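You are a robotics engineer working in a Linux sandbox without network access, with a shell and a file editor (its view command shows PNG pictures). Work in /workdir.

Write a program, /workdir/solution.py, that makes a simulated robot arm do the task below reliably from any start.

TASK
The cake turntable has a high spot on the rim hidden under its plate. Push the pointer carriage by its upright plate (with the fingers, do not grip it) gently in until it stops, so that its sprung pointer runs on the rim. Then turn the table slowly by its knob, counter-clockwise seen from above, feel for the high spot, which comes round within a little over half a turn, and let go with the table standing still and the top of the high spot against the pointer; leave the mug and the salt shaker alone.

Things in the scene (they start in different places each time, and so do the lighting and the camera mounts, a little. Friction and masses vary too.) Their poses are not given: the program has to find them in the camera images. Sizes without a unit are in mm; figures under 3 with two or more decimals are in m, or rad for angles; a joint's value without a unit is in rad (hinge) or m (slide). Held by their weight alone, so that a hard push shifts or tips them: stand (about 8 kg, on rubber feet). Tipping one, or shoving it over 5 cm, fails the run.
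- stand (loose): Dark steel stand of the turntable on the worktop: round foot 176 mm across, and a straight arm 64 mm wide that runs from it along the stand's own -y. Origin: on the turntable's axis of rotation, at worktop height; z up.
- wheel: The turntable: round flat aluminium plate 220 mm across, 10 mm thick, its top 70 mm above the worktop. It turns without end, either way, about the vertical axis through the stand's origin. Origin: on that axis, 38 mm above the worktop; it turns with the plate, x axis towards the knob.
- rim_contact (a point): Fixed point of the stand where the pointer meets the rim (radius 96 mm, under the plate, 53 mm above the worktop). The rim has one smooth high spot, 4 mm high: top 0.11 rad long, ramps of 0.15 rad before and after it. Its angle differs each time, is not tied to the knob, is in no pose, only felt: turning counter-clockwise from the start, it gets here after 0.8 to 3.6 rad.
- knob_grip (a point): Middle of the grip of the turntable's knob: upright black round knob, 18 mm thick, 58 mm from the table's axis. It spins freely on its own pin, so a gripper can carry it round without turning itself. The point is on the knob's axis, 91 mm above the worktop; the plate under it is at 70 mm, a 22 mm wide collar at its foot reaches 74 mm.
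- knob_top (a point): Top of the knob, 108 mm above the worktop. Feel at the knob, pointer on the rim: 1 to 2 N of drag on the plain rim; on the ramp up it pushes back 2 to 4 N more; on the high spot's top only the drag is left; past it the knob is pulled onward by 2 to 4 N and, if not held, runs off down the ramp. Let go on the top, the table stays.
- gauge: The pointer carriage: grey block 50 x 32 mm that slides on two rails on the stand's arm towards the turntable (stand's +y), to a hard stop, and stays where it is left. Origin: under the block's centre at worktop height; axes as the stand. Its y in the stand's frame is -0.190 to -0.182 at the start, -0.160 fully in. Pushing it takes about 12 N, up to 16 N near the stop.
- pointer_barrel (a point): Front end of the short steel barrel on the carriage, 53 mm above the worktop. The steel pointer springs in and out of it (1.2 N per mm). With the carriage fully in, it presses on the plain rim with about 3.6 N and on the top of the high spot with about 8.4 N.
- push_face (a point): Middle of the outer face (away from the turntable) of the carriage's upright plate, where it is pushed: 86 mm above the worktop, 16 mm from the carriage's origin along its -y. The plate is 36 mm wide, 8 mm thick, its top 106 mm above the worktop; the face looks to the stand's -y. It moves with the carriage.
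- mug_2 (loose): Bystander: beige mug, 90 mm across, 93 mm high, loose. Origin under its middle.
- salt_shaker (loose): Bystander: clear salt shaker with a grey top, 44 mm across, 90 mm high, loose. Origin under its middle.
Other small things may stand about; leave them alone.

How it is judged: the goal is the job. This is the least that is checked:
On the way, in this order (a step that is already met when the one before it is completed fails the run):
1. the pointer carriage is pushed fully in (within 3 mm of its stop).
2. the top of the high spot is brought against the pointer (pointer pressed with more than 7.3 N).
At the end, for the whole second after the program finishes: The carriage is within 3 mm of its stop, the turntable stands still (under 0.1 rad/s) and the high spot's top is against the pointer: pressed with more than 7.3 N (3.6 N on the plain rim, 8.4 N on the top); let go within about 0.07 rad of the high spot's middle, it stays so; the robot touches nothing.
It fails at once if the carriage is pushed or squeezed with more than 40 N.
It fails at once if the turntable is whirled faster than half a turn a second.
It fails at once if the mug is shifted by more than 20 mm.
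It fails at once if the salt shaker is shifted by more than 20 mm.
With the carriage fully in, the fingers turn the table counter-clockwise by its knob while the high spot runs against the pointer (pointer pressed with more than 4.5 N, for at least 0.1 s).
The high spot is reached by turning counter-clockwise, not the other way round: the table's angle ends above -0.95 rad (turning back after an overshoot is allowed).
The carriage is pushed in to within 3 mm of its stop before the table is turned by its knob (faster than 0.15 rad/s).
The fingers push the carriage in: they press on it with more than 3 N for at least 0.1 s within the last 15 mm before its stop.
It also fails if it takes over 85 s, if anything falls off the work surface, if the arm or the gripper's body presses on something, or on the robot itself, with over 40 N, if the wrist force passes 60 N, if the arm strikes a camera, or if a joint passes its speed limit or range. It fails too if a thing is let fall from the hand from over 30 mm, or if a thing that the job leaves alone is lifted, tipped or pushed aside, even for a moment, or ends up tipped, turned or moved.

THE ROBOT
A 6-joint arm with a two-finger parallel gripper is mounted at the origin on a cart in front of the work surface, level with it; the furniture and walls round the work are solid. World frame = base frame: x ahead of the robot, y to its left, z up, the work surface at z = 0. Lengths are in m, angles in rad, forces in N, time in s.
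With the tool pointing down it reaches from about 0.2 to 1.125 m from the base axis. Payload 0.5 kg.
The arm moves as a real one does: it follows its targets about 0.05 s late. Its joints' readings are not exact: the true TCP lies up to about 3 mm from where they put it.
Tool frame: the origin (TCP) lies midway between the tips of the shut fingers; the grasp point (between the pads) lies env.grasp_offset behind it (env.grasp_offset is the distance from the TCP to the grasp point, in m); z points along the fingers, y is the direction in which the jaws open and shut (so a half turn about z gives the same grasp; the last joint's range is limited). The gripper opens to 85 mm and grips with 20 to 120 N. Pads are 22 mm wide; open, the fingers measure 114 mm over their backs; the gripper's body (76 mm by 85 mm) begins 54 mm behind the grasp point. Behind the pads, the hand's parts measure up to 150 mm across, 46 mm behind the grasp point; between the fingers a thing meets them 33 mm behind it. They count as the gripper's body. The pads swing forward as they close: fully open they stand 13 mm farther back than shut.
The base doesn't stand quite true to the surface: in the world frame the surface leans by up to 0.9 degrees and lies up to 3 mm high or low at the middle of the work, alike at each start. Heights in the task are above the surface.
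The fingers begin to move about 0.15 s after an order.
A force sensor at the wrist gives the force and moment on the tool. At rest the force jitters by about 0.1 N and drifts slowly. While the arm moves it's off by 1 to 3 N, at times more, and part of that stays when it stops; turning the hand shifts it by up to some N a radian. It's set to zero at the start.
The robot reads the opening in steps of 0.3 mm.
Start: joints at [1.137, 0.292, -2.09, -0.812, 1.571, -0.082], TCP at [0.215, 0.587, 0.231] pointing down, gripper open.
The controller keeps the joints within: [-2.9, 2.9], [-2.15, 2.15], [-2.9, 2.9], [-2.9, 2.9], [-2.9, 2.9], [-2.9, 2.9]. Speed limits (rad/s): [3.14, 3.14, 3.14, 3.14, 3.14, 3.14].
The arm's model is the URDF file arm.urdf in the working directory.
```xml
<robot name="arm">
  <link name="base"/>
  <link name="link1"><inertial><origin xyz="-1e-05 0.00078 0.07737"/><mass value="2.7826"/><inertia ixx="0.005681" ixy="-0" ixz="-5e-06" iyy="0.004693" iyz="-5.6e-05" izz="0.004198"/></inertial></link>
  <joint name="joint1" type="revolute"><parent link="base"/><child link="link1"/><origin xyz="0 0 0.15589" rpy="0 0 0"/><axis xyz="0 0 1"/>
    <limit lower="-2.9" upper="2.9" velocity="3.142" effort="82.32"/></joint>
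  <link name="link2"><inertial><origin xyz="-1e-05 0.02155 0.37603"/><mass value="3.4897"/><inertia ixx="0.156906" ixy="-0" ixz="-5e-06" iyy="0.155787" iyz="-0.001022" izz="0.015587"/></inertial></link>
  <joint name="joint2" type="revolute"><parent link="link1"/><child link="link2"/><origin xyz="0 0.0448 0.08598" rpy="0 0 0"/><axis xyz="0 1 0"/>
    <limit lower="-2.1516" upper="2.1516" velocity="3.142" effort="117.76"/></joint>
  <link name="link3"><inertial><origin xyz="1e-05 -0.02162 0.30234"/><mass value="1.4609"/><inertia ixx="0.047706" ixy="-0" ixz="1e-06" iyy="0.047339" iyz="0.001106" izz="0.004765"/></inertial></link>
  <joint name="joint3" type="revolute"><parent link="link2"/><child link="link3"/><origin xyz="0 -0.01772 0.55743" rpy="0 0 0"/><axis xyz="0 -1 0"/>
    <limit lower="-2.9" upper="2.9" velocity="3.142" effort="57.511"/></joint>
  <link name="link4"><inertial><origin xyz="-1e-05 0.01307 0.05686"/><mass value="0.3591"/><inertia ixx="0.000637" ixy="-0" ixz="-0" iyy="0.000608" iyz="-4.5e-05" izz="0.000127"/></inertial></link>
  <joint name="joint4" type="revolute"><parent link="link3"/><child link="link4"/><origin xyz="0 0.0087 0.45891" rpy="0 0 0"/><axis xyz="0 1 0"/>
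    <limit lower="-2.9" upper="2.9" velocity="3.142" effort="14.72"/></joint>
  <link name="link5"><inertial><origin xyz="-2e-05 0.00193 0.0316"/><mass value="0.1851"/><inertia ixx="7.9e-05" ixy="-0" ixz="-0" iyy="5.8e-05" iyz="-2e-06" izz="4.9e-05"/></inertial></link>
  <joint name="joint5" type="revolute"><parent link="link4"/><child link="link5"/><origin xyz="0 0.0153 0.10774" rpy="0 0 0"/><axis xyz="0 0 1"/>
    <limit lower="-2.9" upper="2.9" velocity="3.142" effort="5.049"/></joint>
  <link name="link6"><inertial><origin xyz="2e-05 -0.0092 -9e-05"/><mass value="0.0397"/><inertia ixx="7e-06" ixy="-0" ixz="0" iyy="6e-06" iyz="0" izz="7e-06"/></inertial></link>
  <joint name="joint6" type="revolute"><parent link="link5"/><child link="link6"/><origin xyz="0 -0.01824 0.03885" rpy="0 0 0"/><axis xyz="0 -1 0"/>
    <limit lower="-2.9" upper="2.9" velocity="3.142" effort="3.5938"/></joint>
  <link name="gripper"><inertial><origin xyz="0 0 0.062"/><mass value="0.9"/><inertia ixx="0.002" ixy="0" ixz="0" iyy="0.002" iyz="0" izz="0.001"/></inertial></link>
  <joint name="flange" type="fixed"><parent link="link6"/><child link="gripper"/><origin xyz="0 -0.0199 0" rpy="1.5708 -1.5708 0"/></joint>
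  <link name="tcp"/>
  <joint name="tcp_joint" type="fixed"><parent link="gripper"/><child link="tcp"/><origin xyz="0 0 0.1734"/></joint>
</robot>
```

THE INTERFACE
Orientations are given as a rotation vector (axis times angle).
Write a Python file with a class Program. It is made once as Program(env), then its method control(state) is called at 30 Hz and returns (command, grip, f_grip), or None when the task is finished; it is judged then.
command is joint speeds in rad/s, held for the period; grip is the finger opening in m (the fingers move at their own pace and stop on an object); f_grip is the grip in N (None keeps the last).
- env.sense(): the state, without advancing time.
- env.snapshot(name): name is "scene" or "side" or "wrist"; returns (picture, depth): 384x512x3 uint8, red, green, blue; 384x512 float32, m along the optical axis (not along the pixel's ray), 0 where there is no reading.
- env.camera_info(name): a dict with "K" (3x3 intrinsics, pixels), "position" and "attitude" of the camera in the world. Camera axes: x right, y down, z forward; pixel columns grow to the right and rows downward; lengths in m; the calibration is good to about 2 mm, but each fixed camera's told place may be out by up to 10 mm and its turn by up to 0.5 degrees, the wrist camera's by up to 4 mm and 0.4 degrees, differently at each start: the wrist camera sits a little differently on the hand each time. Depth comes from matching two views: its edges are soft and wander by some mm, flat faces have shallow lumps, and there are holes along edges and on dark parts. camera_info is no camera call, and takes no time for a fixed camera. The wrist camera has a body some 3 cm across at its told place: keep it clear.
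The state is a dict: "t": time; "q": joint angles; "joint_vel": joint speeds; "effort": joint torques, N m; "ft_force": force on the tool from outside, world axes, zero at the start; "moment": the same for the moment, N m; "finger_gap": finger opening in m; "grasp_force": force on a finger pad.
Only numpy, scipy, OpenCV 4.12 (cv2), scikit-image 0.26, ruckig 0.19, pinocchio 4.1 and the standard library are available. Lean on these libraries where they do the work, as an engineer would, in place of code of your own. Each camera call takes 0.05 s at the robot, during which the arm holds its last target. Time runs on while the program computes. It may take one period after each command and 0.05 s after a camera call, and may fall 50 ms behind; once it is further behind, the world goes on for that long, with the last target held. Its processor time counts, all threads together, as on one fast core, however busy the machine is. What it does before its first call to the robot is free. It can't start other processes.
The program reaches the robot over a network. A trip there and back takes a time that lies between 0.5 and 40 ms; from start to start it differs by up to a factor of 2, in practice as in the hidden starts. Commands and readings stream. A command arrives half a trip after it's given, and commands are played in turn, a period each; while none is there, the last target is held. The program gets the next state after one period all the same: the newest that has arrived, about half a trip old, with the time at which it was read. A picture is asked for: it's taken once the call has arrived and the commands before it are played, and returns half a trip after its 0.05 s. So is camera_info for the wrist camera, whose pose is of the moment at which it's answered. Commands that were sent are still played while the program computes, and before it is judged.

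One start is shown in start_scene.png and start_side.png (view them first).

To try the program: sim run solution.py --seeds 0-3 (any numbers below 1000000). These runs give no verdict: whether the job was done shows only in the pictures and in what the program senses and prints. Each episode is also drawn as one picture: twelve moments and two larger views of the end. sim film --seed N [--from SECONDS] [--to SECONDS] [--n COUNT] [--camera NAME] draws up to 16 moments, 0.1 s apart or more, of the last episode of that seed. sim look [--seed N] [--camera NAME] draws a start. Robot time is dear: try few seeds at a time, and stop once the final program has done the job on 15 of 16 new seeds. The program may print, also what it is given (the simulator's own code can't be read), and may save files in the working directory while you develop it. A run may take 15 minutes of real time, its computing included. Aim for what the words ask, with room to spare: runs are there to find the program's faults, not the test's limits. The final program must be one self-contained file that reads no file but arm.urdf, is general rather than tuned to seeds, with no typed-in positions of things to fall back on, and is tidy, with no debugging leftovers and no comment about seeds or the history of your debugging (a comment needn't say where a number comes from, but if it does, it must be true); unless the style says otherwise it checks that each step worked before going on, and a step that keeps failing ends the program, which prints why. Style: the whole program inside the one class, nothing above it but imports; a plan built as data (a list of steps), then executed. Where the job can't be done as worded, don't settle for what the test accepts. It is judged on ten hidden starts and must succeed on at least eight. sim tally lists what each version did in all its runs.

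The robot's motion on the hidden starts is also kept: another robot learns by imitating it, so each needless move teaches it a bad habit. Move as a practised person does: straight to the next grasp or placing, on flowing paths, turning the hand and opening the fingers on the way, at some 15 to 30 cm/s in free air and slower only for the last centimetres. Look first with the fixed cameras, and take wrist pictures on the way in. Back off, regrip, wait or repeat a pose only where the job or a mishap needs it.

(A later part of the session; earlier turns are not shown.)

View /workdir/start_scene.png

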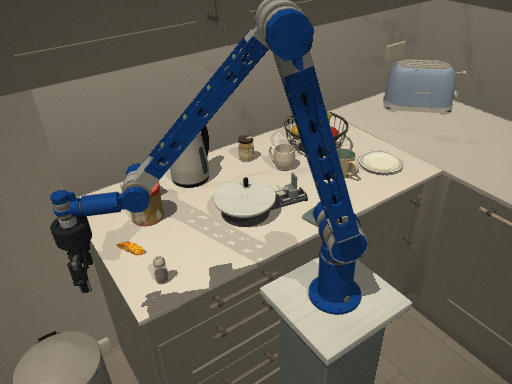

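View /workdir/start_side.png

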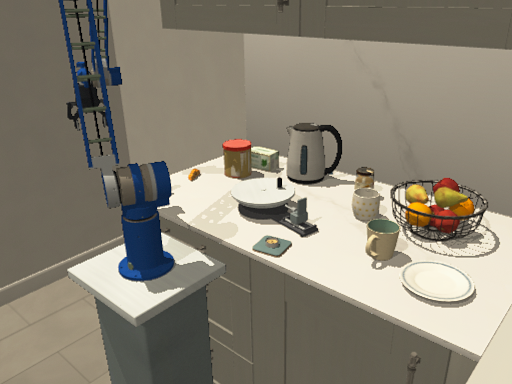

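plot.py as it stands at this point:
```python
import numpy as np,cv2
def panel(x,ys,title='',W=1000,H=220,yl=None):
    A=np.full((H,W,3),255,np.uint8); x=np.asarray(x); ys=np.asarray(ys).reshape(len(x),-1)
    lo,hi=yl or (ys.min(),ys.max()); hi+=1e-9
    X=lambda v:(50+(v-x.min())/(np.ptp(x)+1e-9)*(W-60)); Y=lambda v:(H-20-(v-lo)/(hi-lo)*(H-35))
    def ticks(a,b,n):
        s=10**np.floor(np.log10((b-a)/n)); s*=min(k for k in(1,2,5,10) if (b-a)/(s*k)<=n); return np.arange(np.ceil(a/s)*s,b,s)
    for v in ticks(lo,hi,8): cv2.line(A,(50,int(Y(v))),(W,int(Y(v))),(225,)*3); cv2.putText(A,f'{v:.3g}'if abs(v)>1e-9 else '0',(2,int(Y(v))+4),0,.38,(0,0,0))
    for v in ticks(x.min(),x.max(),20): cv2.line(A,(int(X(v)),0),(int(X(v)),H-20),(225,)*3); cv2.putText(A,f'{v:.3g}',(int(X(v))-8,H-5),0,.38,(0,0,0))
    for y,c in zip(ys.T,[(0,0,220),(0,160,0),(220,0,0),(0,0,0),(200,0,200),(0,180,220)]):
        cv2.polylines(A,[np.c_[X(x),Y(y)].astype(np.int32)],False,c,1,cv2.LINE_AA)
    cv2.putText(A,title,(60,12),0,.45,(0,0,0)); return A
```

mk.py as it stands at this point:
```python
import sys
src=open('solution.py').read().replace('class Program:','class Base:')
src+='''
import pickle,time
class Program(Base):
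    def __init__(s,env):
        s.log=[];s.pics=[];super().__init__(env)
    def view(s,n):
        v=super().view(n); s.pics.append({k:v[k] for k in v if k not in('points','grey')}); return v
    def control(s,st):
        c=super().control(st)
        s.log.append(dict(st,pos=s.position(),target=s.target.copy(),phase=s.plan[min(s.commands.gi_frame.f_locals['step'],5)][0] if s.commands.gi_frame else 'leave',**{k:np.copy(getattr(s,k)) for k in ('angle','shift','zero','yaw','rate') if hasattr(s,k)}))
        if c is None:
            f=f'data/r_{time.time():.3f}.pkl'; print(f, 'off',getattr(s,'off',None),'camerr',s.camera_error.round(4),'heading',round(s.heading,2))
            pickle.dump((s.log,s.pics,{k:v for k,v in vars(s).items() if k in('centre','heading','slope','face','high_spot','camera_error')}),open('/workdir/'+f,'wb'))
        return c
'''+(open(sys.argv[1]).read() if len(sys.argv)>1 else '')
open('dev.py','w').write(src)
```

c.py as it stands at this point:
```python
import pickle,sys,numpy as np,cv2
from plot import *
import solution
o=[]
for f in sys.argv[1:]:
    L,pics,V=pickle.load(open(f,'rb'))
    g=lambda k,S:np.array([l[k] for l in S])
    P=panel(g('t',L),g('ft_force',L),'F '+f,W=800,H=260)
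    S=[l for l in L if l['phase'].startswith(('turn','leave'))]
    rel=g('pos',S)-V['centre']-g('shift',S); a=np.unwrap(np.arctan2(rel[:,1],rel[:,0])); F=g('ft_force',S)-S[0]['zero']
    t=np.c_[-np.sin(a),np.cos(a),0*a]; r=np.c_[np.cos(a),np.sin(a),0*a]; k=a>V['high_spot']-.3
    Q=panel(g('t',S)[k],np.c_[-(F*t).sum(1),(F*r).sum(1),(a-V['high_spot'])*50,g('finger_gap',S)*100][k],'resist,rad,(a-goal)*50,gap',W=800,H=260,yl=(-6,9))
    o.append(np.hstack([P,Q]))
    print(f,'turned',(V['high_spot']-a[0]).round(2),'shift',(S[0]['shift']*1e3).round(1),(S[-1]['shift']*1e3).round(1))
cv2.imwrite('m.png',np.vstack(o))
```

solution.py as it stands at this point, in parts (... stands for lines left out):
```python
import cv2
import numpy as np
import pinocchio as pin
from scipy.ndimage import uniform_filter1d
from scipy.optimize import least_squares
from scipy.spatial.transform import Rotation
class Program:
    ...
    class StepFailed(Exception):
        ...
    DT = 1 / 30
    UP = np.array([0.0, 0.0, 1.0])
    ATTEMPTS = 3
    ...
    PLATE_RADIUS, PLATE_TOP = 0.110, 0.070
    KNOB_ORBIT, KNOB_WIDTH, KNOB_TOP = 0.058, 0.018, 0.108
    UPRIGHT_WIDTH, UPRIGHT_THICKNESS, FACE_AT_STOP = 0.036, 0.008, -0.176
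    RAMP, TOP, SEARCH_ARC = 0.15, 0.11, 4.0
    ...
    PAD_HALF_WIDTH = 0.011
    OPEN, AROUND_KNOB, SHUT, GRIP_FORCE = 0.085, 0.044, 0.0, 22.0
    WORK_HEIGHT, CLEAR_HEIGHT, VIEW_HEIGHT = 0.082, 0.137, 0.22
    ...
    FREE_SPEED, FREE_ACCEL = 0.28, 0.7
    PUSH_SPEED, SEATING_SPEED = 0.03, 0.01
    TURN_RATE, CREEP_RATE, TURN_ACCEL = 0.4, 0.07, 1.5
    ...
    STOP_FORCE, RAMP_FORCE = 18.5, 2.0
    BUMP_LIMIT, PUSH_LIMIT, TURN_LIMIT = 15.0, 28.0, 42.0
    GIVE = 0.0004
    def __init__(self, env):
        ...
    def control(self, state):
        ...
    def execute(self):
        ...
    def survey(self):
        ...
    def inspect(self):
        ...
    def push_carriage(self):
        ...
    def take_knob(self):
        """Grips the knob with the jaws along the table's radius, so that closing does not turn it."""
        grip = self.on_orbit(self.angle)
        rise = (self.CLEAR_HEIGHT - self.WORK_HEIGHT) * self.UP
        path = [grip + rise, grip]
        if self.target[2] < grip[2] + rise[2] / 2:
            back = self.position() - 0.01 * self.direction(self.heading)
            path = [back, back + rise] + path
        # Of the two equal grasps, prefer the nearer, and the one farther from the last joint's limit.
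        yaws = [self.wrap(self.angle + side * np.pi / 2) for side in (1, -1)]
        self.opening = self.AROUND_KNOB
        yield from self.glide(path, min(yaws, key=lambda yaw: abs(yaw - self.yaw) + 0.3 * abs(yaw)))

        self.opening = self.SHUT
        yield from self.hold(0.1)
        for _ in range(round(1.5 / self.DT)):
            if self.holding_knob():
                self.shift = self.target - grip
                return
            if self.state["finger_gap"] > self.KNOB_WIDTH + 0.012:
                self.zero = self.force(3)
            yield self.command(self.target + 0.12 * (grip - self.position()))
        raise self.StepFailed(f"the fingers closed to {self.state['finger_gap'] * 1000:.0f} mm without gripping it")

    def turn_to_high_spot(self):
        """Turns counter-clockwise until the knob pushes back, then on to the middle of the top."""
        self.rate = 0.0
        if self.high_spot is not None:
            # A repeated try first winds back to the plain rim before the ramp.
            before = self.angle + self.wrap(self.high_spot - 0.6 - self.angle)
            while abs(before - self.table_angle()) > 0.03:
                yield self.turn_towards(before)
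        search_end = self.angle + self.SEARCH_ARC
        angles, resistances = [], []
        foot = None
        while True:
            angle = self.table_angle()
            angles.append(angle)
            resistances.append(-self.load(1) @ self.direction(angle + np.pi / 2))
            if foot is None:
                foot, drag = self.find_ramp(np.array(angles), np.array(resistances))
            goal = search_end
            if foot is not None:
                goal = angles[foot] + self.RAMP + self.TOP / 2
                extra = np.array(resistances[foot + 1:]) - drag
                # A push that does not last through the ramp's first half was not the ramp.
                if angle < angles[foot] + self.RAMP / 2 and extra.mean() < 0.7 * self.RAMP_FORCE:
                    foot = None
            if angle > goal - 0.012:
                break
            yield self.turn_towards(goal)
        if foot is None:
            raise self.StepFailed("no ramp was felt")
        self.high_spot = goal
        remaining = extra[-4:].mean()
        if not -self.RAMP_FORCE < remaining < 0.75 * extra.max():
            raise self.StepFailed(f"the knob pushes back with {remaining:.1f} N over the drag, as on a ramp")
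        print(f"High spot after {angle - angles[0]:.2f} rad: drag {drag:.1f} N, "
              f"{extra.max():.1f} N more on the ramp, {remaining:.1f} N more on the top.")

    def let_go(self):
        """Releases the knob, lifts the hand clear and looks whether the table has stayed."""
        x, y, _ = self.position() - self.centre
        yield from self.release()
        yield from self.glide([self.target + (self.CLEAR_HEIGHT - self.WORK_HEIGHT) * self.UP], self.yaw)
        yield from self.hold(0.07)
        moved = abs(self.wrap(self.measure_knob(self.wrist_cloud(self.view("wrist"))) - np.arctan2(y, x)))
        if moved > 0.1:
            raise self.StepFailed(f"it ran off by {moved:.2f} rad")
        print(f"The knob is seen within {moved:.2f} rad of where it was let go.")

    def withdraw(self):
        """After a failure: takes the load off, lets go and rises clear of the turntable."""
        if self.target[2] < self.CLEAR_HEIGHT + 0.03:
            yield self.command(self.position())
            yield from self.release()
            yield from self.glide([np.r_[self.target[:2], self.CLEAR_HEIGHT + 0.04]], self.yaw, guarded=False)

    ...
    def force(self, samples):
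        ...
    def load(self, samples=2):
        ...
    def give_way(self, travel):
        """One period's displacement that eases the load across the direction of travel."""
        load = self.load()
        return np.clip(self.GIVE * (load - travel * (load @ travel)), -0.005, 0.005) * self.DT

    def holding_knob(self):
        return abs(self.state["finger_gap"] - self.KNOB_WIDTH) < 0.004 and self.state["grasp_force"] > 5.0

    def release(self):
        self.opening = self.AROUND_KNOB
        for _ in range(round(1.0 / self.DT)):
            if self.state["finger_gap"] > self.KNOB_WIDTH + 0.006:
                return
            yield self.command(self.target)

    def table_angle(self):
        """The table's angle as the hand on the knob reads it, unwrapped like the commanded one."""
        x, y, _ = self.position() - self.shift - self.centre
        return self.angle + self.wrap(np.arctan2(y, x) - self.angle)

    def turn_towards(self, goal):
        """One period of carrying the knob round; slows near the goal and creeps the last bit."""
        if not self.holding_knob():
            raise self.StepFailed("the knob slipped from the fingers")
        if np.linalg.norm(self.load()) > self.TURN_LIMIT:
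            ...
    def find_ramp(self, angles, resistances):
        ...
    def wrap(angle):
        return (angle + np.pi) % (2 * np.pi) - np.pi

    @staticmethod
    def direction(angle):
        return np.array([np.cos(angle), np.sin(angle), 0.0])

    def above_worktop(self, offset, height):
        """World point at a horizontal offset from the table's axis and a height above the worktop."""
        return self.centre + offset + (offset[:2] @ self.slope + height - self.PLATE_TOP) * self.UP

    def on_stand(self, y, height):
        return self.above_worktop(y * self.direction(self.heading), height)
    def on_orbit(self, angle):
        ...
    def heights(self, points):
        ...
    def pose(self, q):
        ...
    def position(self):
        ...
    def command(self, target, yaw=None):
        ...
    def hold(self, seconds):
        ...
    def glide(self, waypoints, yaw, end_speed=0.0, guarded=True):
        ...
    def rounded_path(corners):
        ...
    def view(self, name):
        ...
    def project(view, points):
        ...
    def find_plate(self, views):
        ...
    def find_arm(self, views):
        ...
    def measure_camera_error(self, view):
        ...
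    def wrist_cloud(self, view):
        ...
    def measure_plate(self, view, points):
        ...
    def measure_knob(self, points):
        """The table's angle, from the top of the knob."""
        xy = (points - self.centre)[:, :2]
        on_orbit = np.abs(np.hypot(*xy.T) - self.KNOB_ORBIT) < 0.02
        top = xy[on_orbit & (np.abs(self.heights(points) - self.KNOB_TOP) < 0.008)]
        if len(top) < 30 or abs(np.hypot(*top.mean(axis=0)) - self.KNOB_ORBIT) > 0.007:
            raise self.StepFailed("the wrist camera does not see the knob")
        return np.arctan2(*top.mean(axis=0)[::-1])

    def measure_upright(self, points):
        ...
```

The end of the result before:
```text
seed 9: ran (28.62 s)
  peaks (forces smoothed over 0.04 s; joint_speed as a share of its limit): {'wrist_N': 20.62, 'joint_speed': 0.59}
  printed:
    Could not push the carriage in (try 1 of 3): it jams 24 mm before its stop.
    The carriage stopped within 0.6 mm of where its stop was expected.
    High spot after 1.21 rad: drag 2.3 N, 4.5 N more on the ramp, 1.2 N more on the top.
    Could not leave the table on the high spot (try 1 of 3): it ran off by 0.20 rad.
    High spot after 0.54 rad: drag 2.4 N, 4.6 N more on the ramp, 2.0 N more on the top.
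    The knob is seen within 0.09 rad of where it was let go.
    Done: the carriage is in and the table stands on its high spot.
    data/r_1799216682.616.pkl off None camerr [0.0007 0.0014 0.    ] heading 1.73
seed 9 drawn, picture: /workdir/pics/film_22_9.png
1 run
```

```bash
cd /workdir; cat > f.py <<'E'
import pickle,sys,numpy as np,cv2
from plot import *
L,pics,V=pickle.load(open(sys.argv[1],'rb'))
g=lambda k,S:np.array([l[k] for l in S])
S=[l for l in L if 'shift' in l and l['t']>float(sys.argv[2])]
rel=g('pos',S)-V['centre']-g('shift',S); a=np.unwrap(np.arctan2(rel[:,1],rel[:,0])); F=g('ft_force',S)-g('zero',S)
t=np.c_[-np.sin(a),np.cos(a),0*a]; r=np.c_[np.cos(a),np.sin(a),0*a]
cv2.imwrite('m.png',np.vstack([panel(g('t',S),np.c_[-(F*t).sum(1),(F*r).sum(1),F[:,2],g('finger_gap',S)*100],'resist,rad,z,gap',W=1500,H=400,yl=(-10,12)),
panel(g('t',S),np.c_[a-V['high_spot'],g('angle',S)-V['high_spot']],'angle',W=1500,H=300,yl=(-.7,.4)),panel(g('t',S),g('shift',S)*1e3,'shift',W=1500)]))
print(V)
E
python3 f.py data/r_1799216682.616.pkl 12
```

View /workdir/m.png

View /workdir/pics/film_22_9.png

```text
{'high_spot': np.float64(1.5705833710620971), 'centre': array([0.503263  , 0.02166261, 0.06773573]), 'heading': np.float64(1.730601545978933), 'slope': array([-0.01093571,  0.00901997]), 'camera_error': array([0.00068864, 0.00139646, 0.        ]), 'face': np.float64(-0.17726399388170175)}
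```

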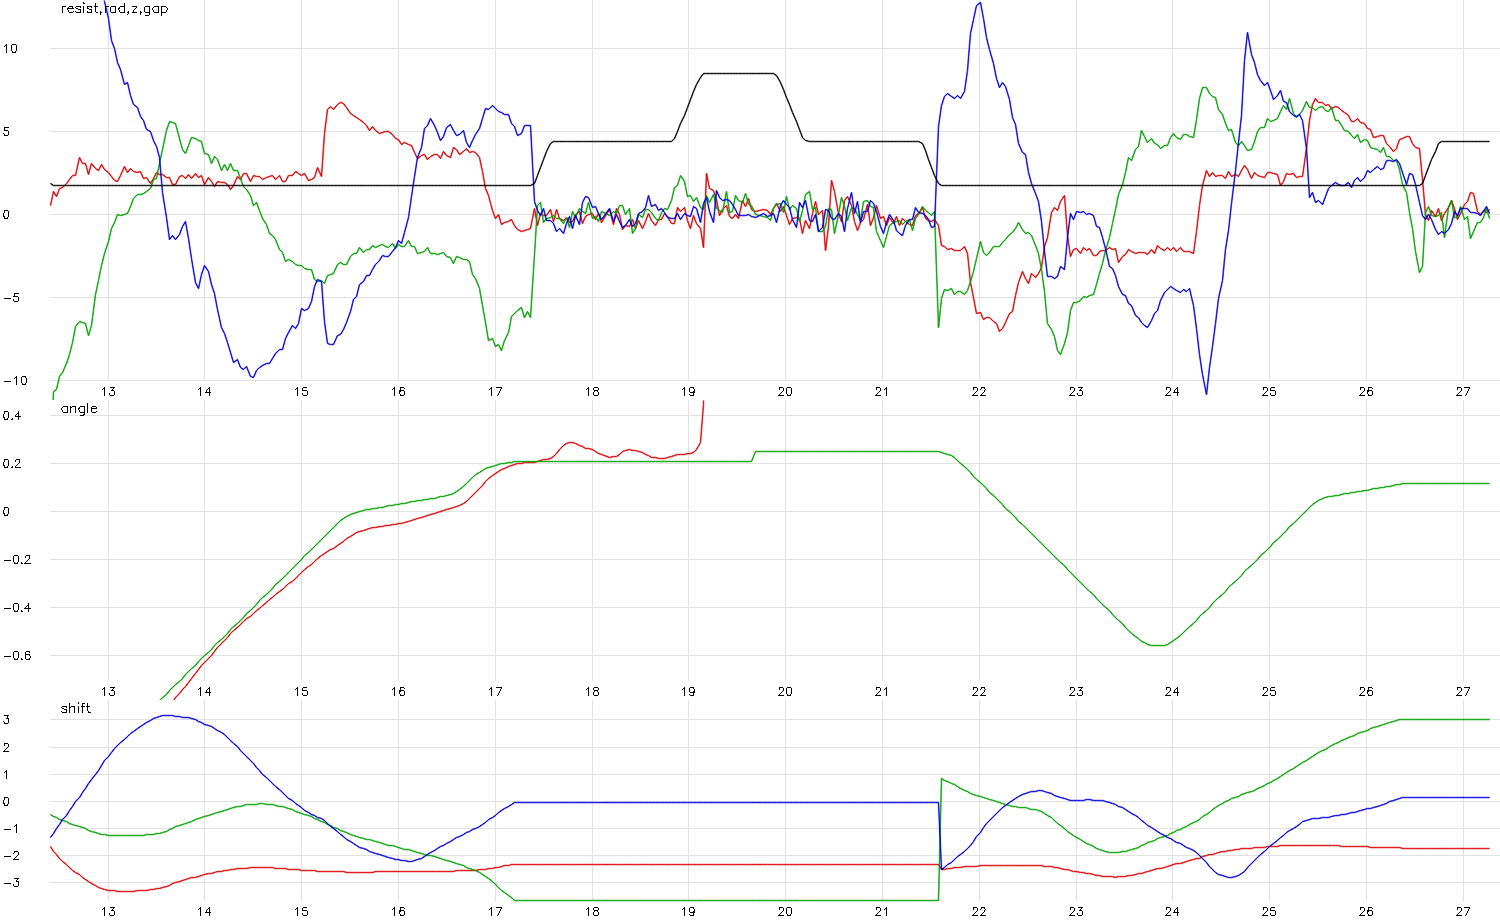

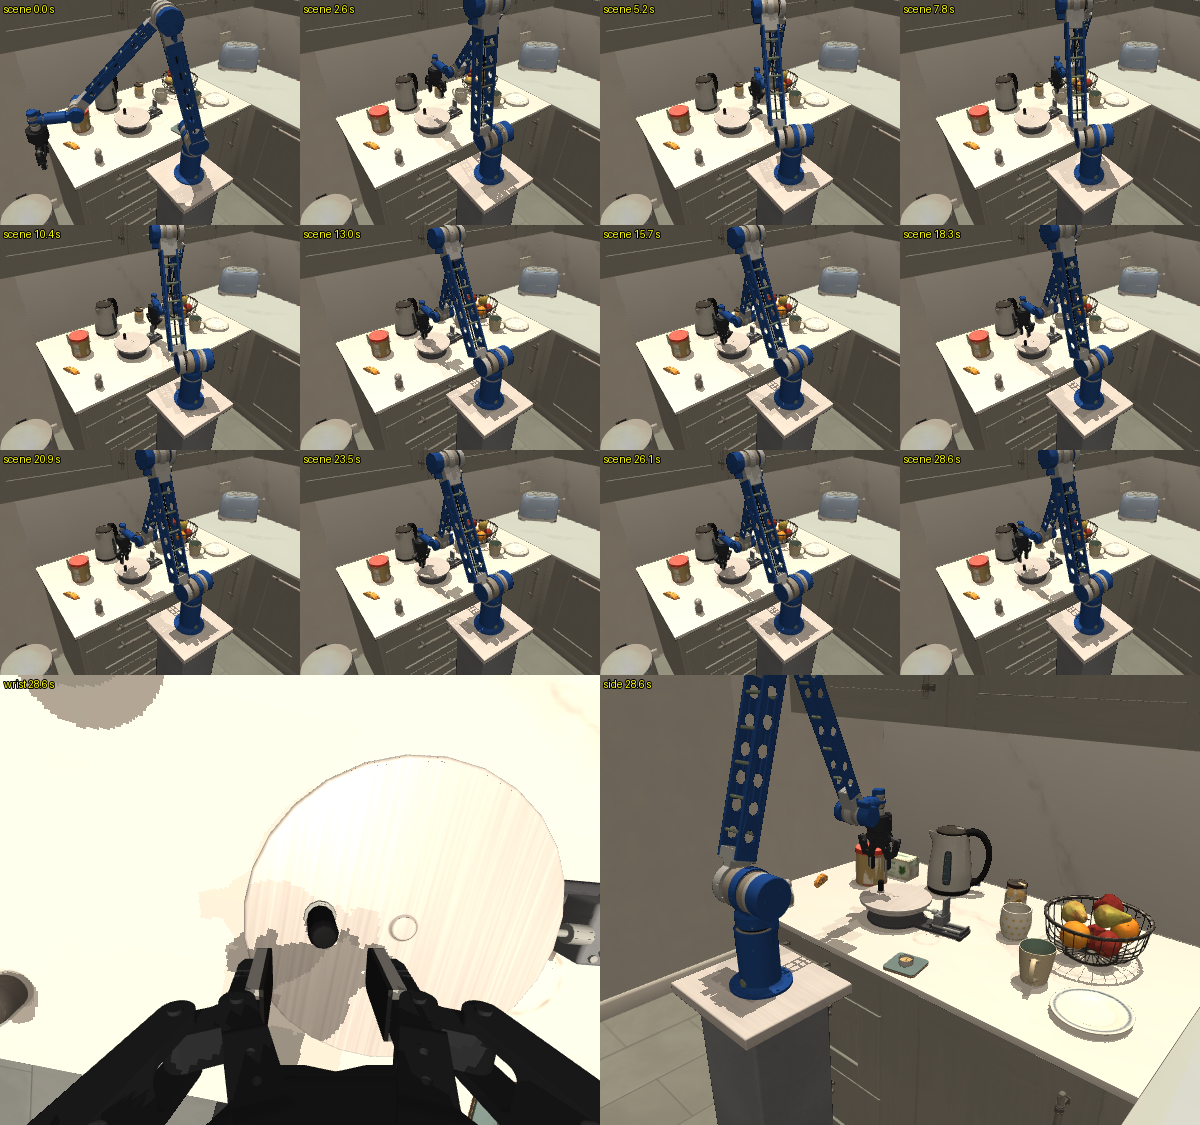

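```bash
cd /workdir; python3 f.py data/r_1799216682.616.pkl 21.7; python3 - <<'E'
import pickle,numpy as np,solution
L,pics,V=pickle.load(open('data/r_1799216682.616.pkl','rb'))
p=solution.Program(None); vars(p).update(V)
w=pics[-1]; d=w['depth']; r,c=np.nonzero(d>0)
w['points']=np.c_[c,r,np.ones(len(r))]@(w['rotation']@np.linalg.inv(w['K'])).T*d[r,c,None]+w['position']
p.state=L[-1];P=p.wrist_cloud(w); print(p.measure_knob(P),V['high_spot'])
xy=(P-p.centre)[:,:2]; top=xy[(abs(np.hypot(*xy.T)-.058)<.02)&(abs(p.heights(P)-.108)<.008)];print(top.mean(0),np.percentile(top,[2,98],axis=0),len(top))
for l in L[-75::3]:
    T=p.pose(l['q']);print(round(l['t'],2),((l['pos']-p.centre)*1e3).round(1),((l['target']-l['pos'])*1e3).round(1),(T.rotation[:2,2]*1e3).round(1),l['ft_force'].round(1),l['finger_gap'],l['joint_vel'].round(3))
E
```

View /workdir/m.png

```text
{'high_spot': np.float64(1.5705833710620971), 'centre': array([0.503263  , 0.02166261, 0.06773573]), 'heading': np.float64(1.730601545978933), 'slope': array([-0.01093571,  0.00901997]), 'camera_error': array([0.00068864, 0.00139646, 0.        ]), 'face': np.float64(-0.17726399388170175)}
1.6789080471956759 1.5705833710620971
[-0.0057735   0.05319491] [[-0.03359813 -0.03956818]
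 [ 0.00244907  0.06468061]] 522
24.81 [23.7 52.5 12. ] [-12.5   4.4  -1.9] [14.9  0.2] [3.1 2.1 9.5] 0.017056 [ 0.02  -0.019 -0.046 -0.016  0.002  0.016]
24.91 [21.2 53.5 12. ] [-12.2   4.1  -1.6] [13.7  0.4] [3.6 3.5 8. ] 0.017056 [ 0.02  -0.021 -0.049 -0.017  0.001  0.014]
25.01 [18.5 54.4 12.1] [-11.8   3.7  -1.3] [12.7  0.5] [3.8 3.9 7.4] 0.017056 [ 0.018 -0.02  -0.049 -0.021  0.     0.013]
25.11 [16.  55.1 12.1] [-11.5   3.5  -1. ] [11.8  0.5] [3.  5.  7.4] 0.017056 [ 0.015 -0.02  -0.049 -0.022  0.     0.011]
25.21 [13.4 55.8 12.2] [-11.2   3.2  -0.8] [10.9  0.5] [3.6 5.7 6.1] 0.017056 [ 0.014 -0.02  -0.05  -0.018  0.001  0.011]
25.31 [10.7 56.3 12.2] [-10.9   3.   -0.5] [10.1  0.5] [3.  4.9 5.9] 0.017056 [ 0.011 -0.02  -0.051 -0.026 -0.     0.009]
25.41 [ 8.5 56.6 12.3] [-11.    2.9  -0.5] [9.9 0.5] [6.2 4.9 0.9] 0.017056 [ 0.005 -0.012 -0.035 -0.026  0.     0.007]
25.51 [ 6.8 56.8 12.4] [-11.1   2.9  -0.4] [10.2  0.5] [7.1 4.9 0.7] 0.017056 [ 0.006 -0.01  -0.038 -0.029 -0.     0.005]
25.61 [ 5.3 57.  12.4] [-10.4   2.9  -0.4] [10.2  0.5] [6.8 4.9 1.5] 0.017056 [ 0.004 -0.007 -0.025 -0.01  -0.     0.004]
25.71 [ 4.4 57.1 12.4] [-9.9  3.  -0.3] [9.9 0.4] [6.5 4.5 1.7] 0.017056 [ 0.002 -0.005 -0.011 -0.003 -0.001  0.004]
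25.81 [ 3.9 57.1 12.4] [-9.8  3.  -0.2] [9.5 0.4] [5.9 4.  1.8] 0.017056 [ 0.001 -0.004 -0.01  -0.005 -0.     0.003]
25.91 [ 3.3 57.2 12.4] [-9.7  3.1 -0.2] [9.2 0.3] [5.6 3.9 2.1] 0.017056 [ 0.002 -0.005 -0.011 -0.004 -0.001  0.003]
26.01 [ 2.6 57.2 12.4] [-9.4  3.2 -0.1] [8.8 0.2] [5.  3.6 2.5] 0.017056 [ 0.001 -0.005 -0.012 -0.002 -0.     0.003]
26.11 [ 2.  57.3 12.4] [-9.2  3.2  0. ] [8.3 0.2] [4.4 3.1 2.8] 0.017056 [ 0.001 -0.005 -0.012 -0.    -0.001  0.002]
26.21 [ 1.3 57.3 12.4] [-8.9  3.3  0.1] [7.7 0.1] [3.9 2.8 3.1] 0.017056 [ 0.001 -0.007 -0.013  0.001  0.001  0.002]
26.31 [ 0.6 57.3 12.4] [-8.6  3.3  0.3] [7.1 0.1] [3.6 2.6 3.2] 0.017056 [ 0.001 -0.006 -0.012 -0.003 -0.002  0.001]
26.41 [-1.1 57.3 12.4] [-7.2  3.3  0.3] [ 5.8 -1. ] [4.2 0.9 1.7] 0.017056 [ 0.012 -0.023 -0.045  0.002 -0.021  0.007]
26.51 [-3.8 57.3 12.5] [-4.5  3.4  0.3] [ 3.6 -3.5] [ 3.6 -2.5  1.7] 0.017056 [ 0.01  -0.021 -0.039  0.002 -0.023  0.004]
26.61 [-6.6 57.9 12.1] [-1.8  2.7  0.6] [ 0.5 -3.4] [-0.5 -0.3 -0.5] 0.02296 [ 0.023 -0.008 -0.047 -0.005  0.012  0.004]
26.71 [-8.4 59.2 12.2] [0.1 1.5 4. ] [-0.9 -2.3] [-0.6 -0.6 -1. ] 0.037720000000000004 [ 0.017 -0.045 -0.003  0.027  0.009  0.002]
26.81 [-9.8 59.9 16.4] [ 1.5  0.7 10.1] [-3.7 -1.7] [-0.3 -1.8 -1.2] 0.043952 [ 0.01  -0.228 -0.     0.272  0.007  0.001]
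26.91 [-12.5  60.1  27.1] [ 4.2  0.5 16.3] [-8.2 -1.8] [-0.2 -0.6  0.1] 0.043952 [ 0.005 -0.411  0.031  0.482 -0.001  0.   ]
27.01 [-13.1  60.3  44.5] [ 4.7  0.4 13.8] [-8.  -1.8] [ 0.1 -0.6  0.3] 0.043952 [ 0.003 -0.471  0.09   0.504  0.     0.   ]
27.11 [-11.9  60.4  59.8] [3.6 0.2 6.4] [-2.6 -1.4] [ 0.9 -1.2 -0. ] 0.043952 [ 0.001 -0.28   0.063  0.305  0.001 -0.001]
27.21 [-10.9  60.6  67.3] [2.6 0.1 0.4] [-0.1 -1. ] [-0.3 -0.6  0. ] 0.043952 [ 0.002 -0.079  0.043  0.096  0.012 -0.   ]
```

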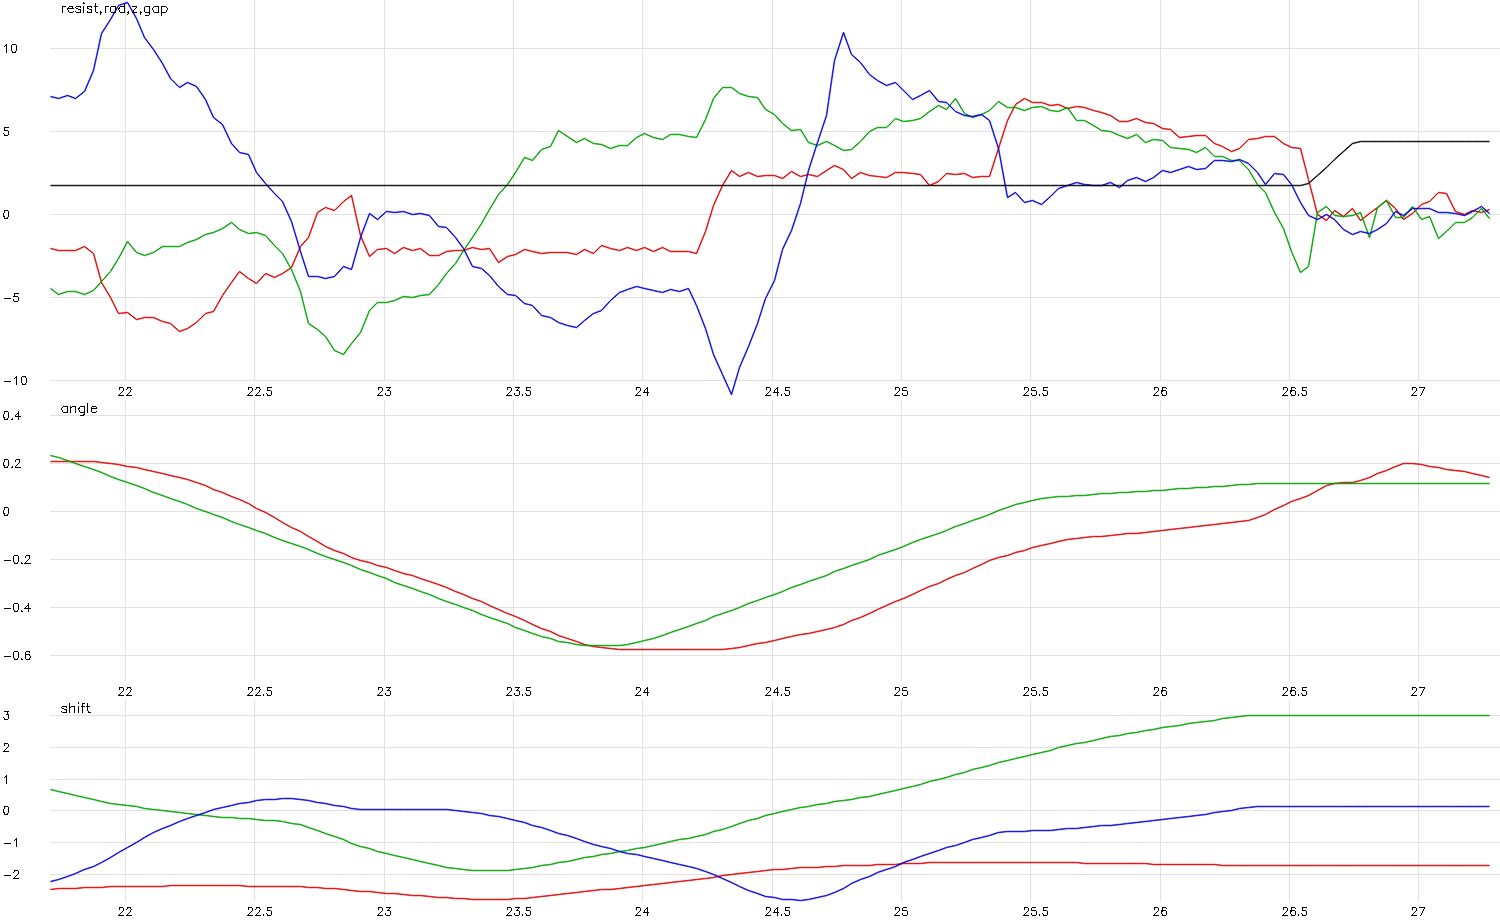

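```bash
cd /workdir; cat > g.py <<'E'
import pickle,sys,numpy as np,cv2,solution
from plot import *
p=solution.Program(None);o=[]
for f in sys.argv[1:]:
    L,pics,V=pickle.load(open(f,'rb'))
    S=[l for l in L if 'shift' in l]; g=lambda k:np.array([l[k] for l in S]); t=g('t')
    Mg=g('moment')-np.cross([0,0,-.16],g('ft_force')); tilt=np.array([p.pose(q).rotation[:2,2] for q in g('q')])*1e3
    tg=np.column_stack([np.interp(t-.13,t,c) for c in g('target').T])
    o.append(np.vstack([panel(t,Mg,'grip moment '+f,W=800,H=170),panel(t,tilt,'tilt',W=800,H=150,yl=(-15,15)),panel(t,(tg-g('pos'))*1e3,'lag',W=800,H=170,yl=(-10,10))]))
if len(o)%2:o.append(o[0]*0)
cv2.imwrite('m.png',np.vstack([np.hstack(o[i:i+2]) for i in range(0,len(o),2)]))
E
python3 g.py data/r_1799216682.616.pkl data/r_1799215889.178.pkl data/r_1799215887.183.pkl data/r_1799216282.092.pkl data/r_1799216290.212.pkl data/r_1799216296.470.pkl
```

View /workdir/m.png

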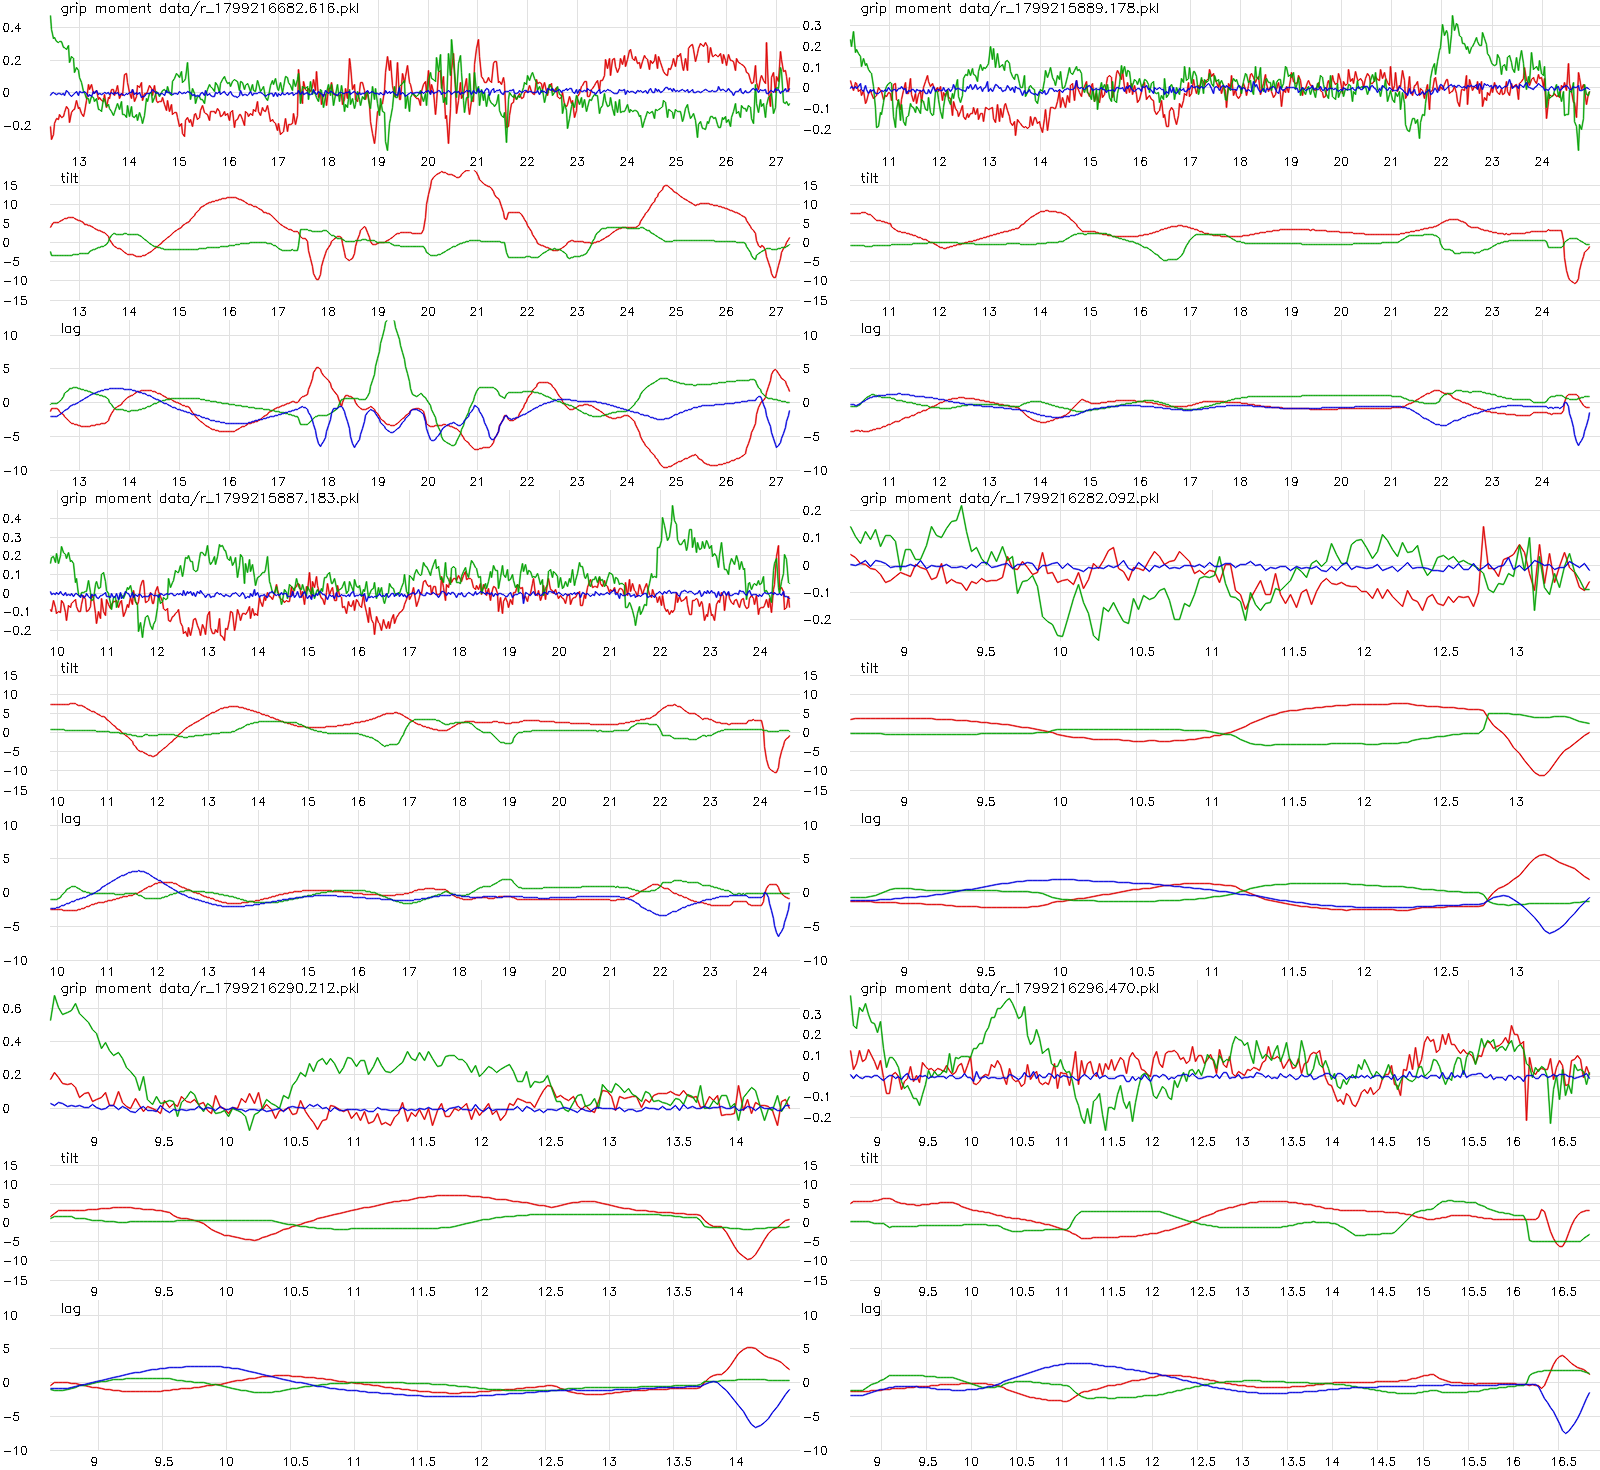

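```bash
cd /workdir; python3 - <<'E'
s=open('solution.py').read()
def rep(a,b):
    global s
    assert s.count(a)==1,a
    s=s.replace(a,b)
rep("""            if angle > goal - 0.012:
""","""            # Under load the arm trails its target, and may or may not catch up before the fingers open.
            if angle + np.clip((self.angle - angle) / 2, 0.0, self.TOP / 3) > goal:
""")
a=s.index("        x, y, _ = self.position() - self.centre\n        yield from self.release()"); b=s.index("    def withdraw")
s=s[:a]+'''        left_at = yield from self.release()
        yield from self.glide([self.target + (self.CLEAR_HEIGHT - self.WORK_HEIGHT) * self.UP], self.yaw)
        off = self.wrap(self.bearing(left_at - self.shift) - self.high_spot)
        if abs(off) > 0.07:
            raise self.StepFailed(f"it was let go {off:+.2f} rad from the middle of the top")
        yield from self.hold(0.07)
        moved = self.wrap(self.measure_knob(self.wrist_cloud(self.view("wrist"))) - self.bearing(left_at))
        if abs(moved) > 0.1:
            raise self.StepFailed(f"it ran off by {moved:+.2f} rad")
        print(f"Let go {off:+.3f} rad from the middle of the top; the knob is seen {moved:+.2f} rad from there.")

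'''+s[b:]
rep("""    def release(self):
        self.opening = self.AROUND_KNOB
        for _ in range(round(1.0 / self.DT)):
            if self.state["finger_gap"] > self.KNOB_WIDTH + 0.006:
                return
            yield self.command(self.target)
""",'''    def release(self):
        """Opens the fingers clear of the knob; returns where the hand last held it."""
        self.opening = self.AROUND_KNOB
        left_at = self.position()
        for _ in range(round(1.0 / self.DT)):
            if self.state["finger_gap"] > self.KNOB_WIDTH + 0.006:
                break
            if self.holding_knob():
                left_at = self.position()
            yield self.command(self.target)
        return left_at
''')
rep("""        x, y, _ = self.position() - self.shift - self.centre
        return self.angle + self.wrap(np.arctan2(y, x) - self.angle)
""","""        return self.angle + self.wrap(self.bearing(self.position() - self.shift) - self.angle)
""")
rep("""    def above_worktop(self""",'''    def bearing(self, point):
        """Bearing of a world point from the table's axis."""
        return np.arctan2(point[1] - self.centre[1], point[0] - self.centre[0])

    def above_worktop(self''')
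rep("""        if len(top) < 30 or abs(np.hypot(*top.mean(axis=0)) - self.KNOB_ORBIT) > 0.007:
""","""        if len(top):
            top = top[np.hypot(*(top - np.median(top, axis=0)).T) < 0.8 * self.KNOB_WIDTH]
        if len(top) < 30 or abs(np.hypot(*top.mean(axis=0)) - self.KNOB_ORBIT) > 0.008:
""")
rep("""                self.shift = self.target - grip
""","""                # The hand's offset from the measured orbit; it is corrected by feel while turning.
                self.shift = self.target - grip
""")
open('solution.py','w').write(s)
E
python3 mk.py; sim run dev.py --seeds 9-12 | tee out.txt; python3 c.py $(grep -o 'data/[^ ]*pkl' out.txt)
```

View /workdir/m.png

```text
seed 9: ran (14.73 s)
  peaks (forces smoothed over 0.04 s; joint_speed as a share of its limit): {'wrist_N': 20.88, 'joint_speed': 0.3}
  printed:
    The carriage stopped within 1.0 mm of where its stop was expected.
    High spot after 1.20 rad: drag 2.4 N, 4.8 N more on the ramp, 1.2 N more on the top.
    Let go -0.025 rad from the middle of the top; the knob is seen +0.01 rad from there.
    Done: the carriage is in and the table stands on its high spot.
    data/r_1799216874.769.pkl off None camerr [0.0005 0.0017 0.    ] heading 1.72
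seed 10: ran (18.33 s)
  peaks (forces smoothed over 0.04 s; joint_speed as a share of its limit): {'wrist_N': 25.78, 'joint_speed': 0.23}
  printed:
    The carriage stopped within 0.2 mm of where its stop was expected.
    High spot after 2.78 rad: drag 2.2 N, 4.8 N more on the ramp, 0.9 N more on the top.
    Let go +0.001 rad from the middle of the top; the knob is seen -0.05 rad from there.
    Done: the carriage is in and the table stands on its high spot.
    data/r_1799216887.353.pkl off None camerr [-0.0017 -0.0024  0.    ] heading 1.36
seed 11: ran (15.77 s)
  peaks (forces smoothed over 0.04 s; joint_speed as a share of its limit): {'wrist_N': 19.71, 'joint_speed': 0.28}
  printed:
    The carriage stopped within 0.3 mm of where its stop was expected.
    High spot after 1.73 rad: drag 1.9 N, 5.2 N more on the ramp, 1.6 N more on the top.
    Let go -0.006 rad from the middle of the top; the knob is seen -0.02 rad from there.
    Done: the carriage is in and the table stands on its high spot.
    data/r_1799216884.838.pkl off None camerr [-0.0024  0.0011  0.    ] heading 1.28
seed 12: ran (18.21 s)
  peaks (forces smoothed over 0.04 s; joint_speed as a share of its limit): {'wrist_N': 21.77, 'joint_speed': 0.23}
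  printed:
    The carriage stopped within 0.1 mm of where its stop was expected.
    High spot after 2.76 rad: drag 2.7 N, 4.4 N more on the ramp, 1.0 N more on the top.
    Let go -0.009 rad from the middle of the top; the knob is seen -0.05 rad from there.
    Done: the carriage is in and the table stands on its high spot.
    data/r_1799216888.704.pkl off None camerr [0.0019 0.0001 0.    ] heading 1.37
seed 9 drawn, picture: /workdir/pics/film_26_9.png
seed 10 drawn, picture: /workdir/pics/film_26_10.png
seed 11 drawn, picture: /workdir/pics/film_26_11.png
seed 12 drawn, picture: /workdir/pics/film_26_12.png
4 run
data/r_1799216874.769.pkl turned 1.23 shift [-1.7 -0.5 -1.4] [-2.9 -2.7 -2.2]
data/r_1799216887.353.pkl turned 2.78 shift [-1.4 -0.3 -0.8] [-1.9 -2.7  0. ]
data/r_1799216884.838.pkl turned 1.74 shift [-1.3 -0.1 -1.6] [-4.7  1.3 -0.3]
data/r_1799216888.704.pkl turned 2.78 shift [-1.3 -0.3 -1.3] [-0.7 -4.3 -0.3]
```

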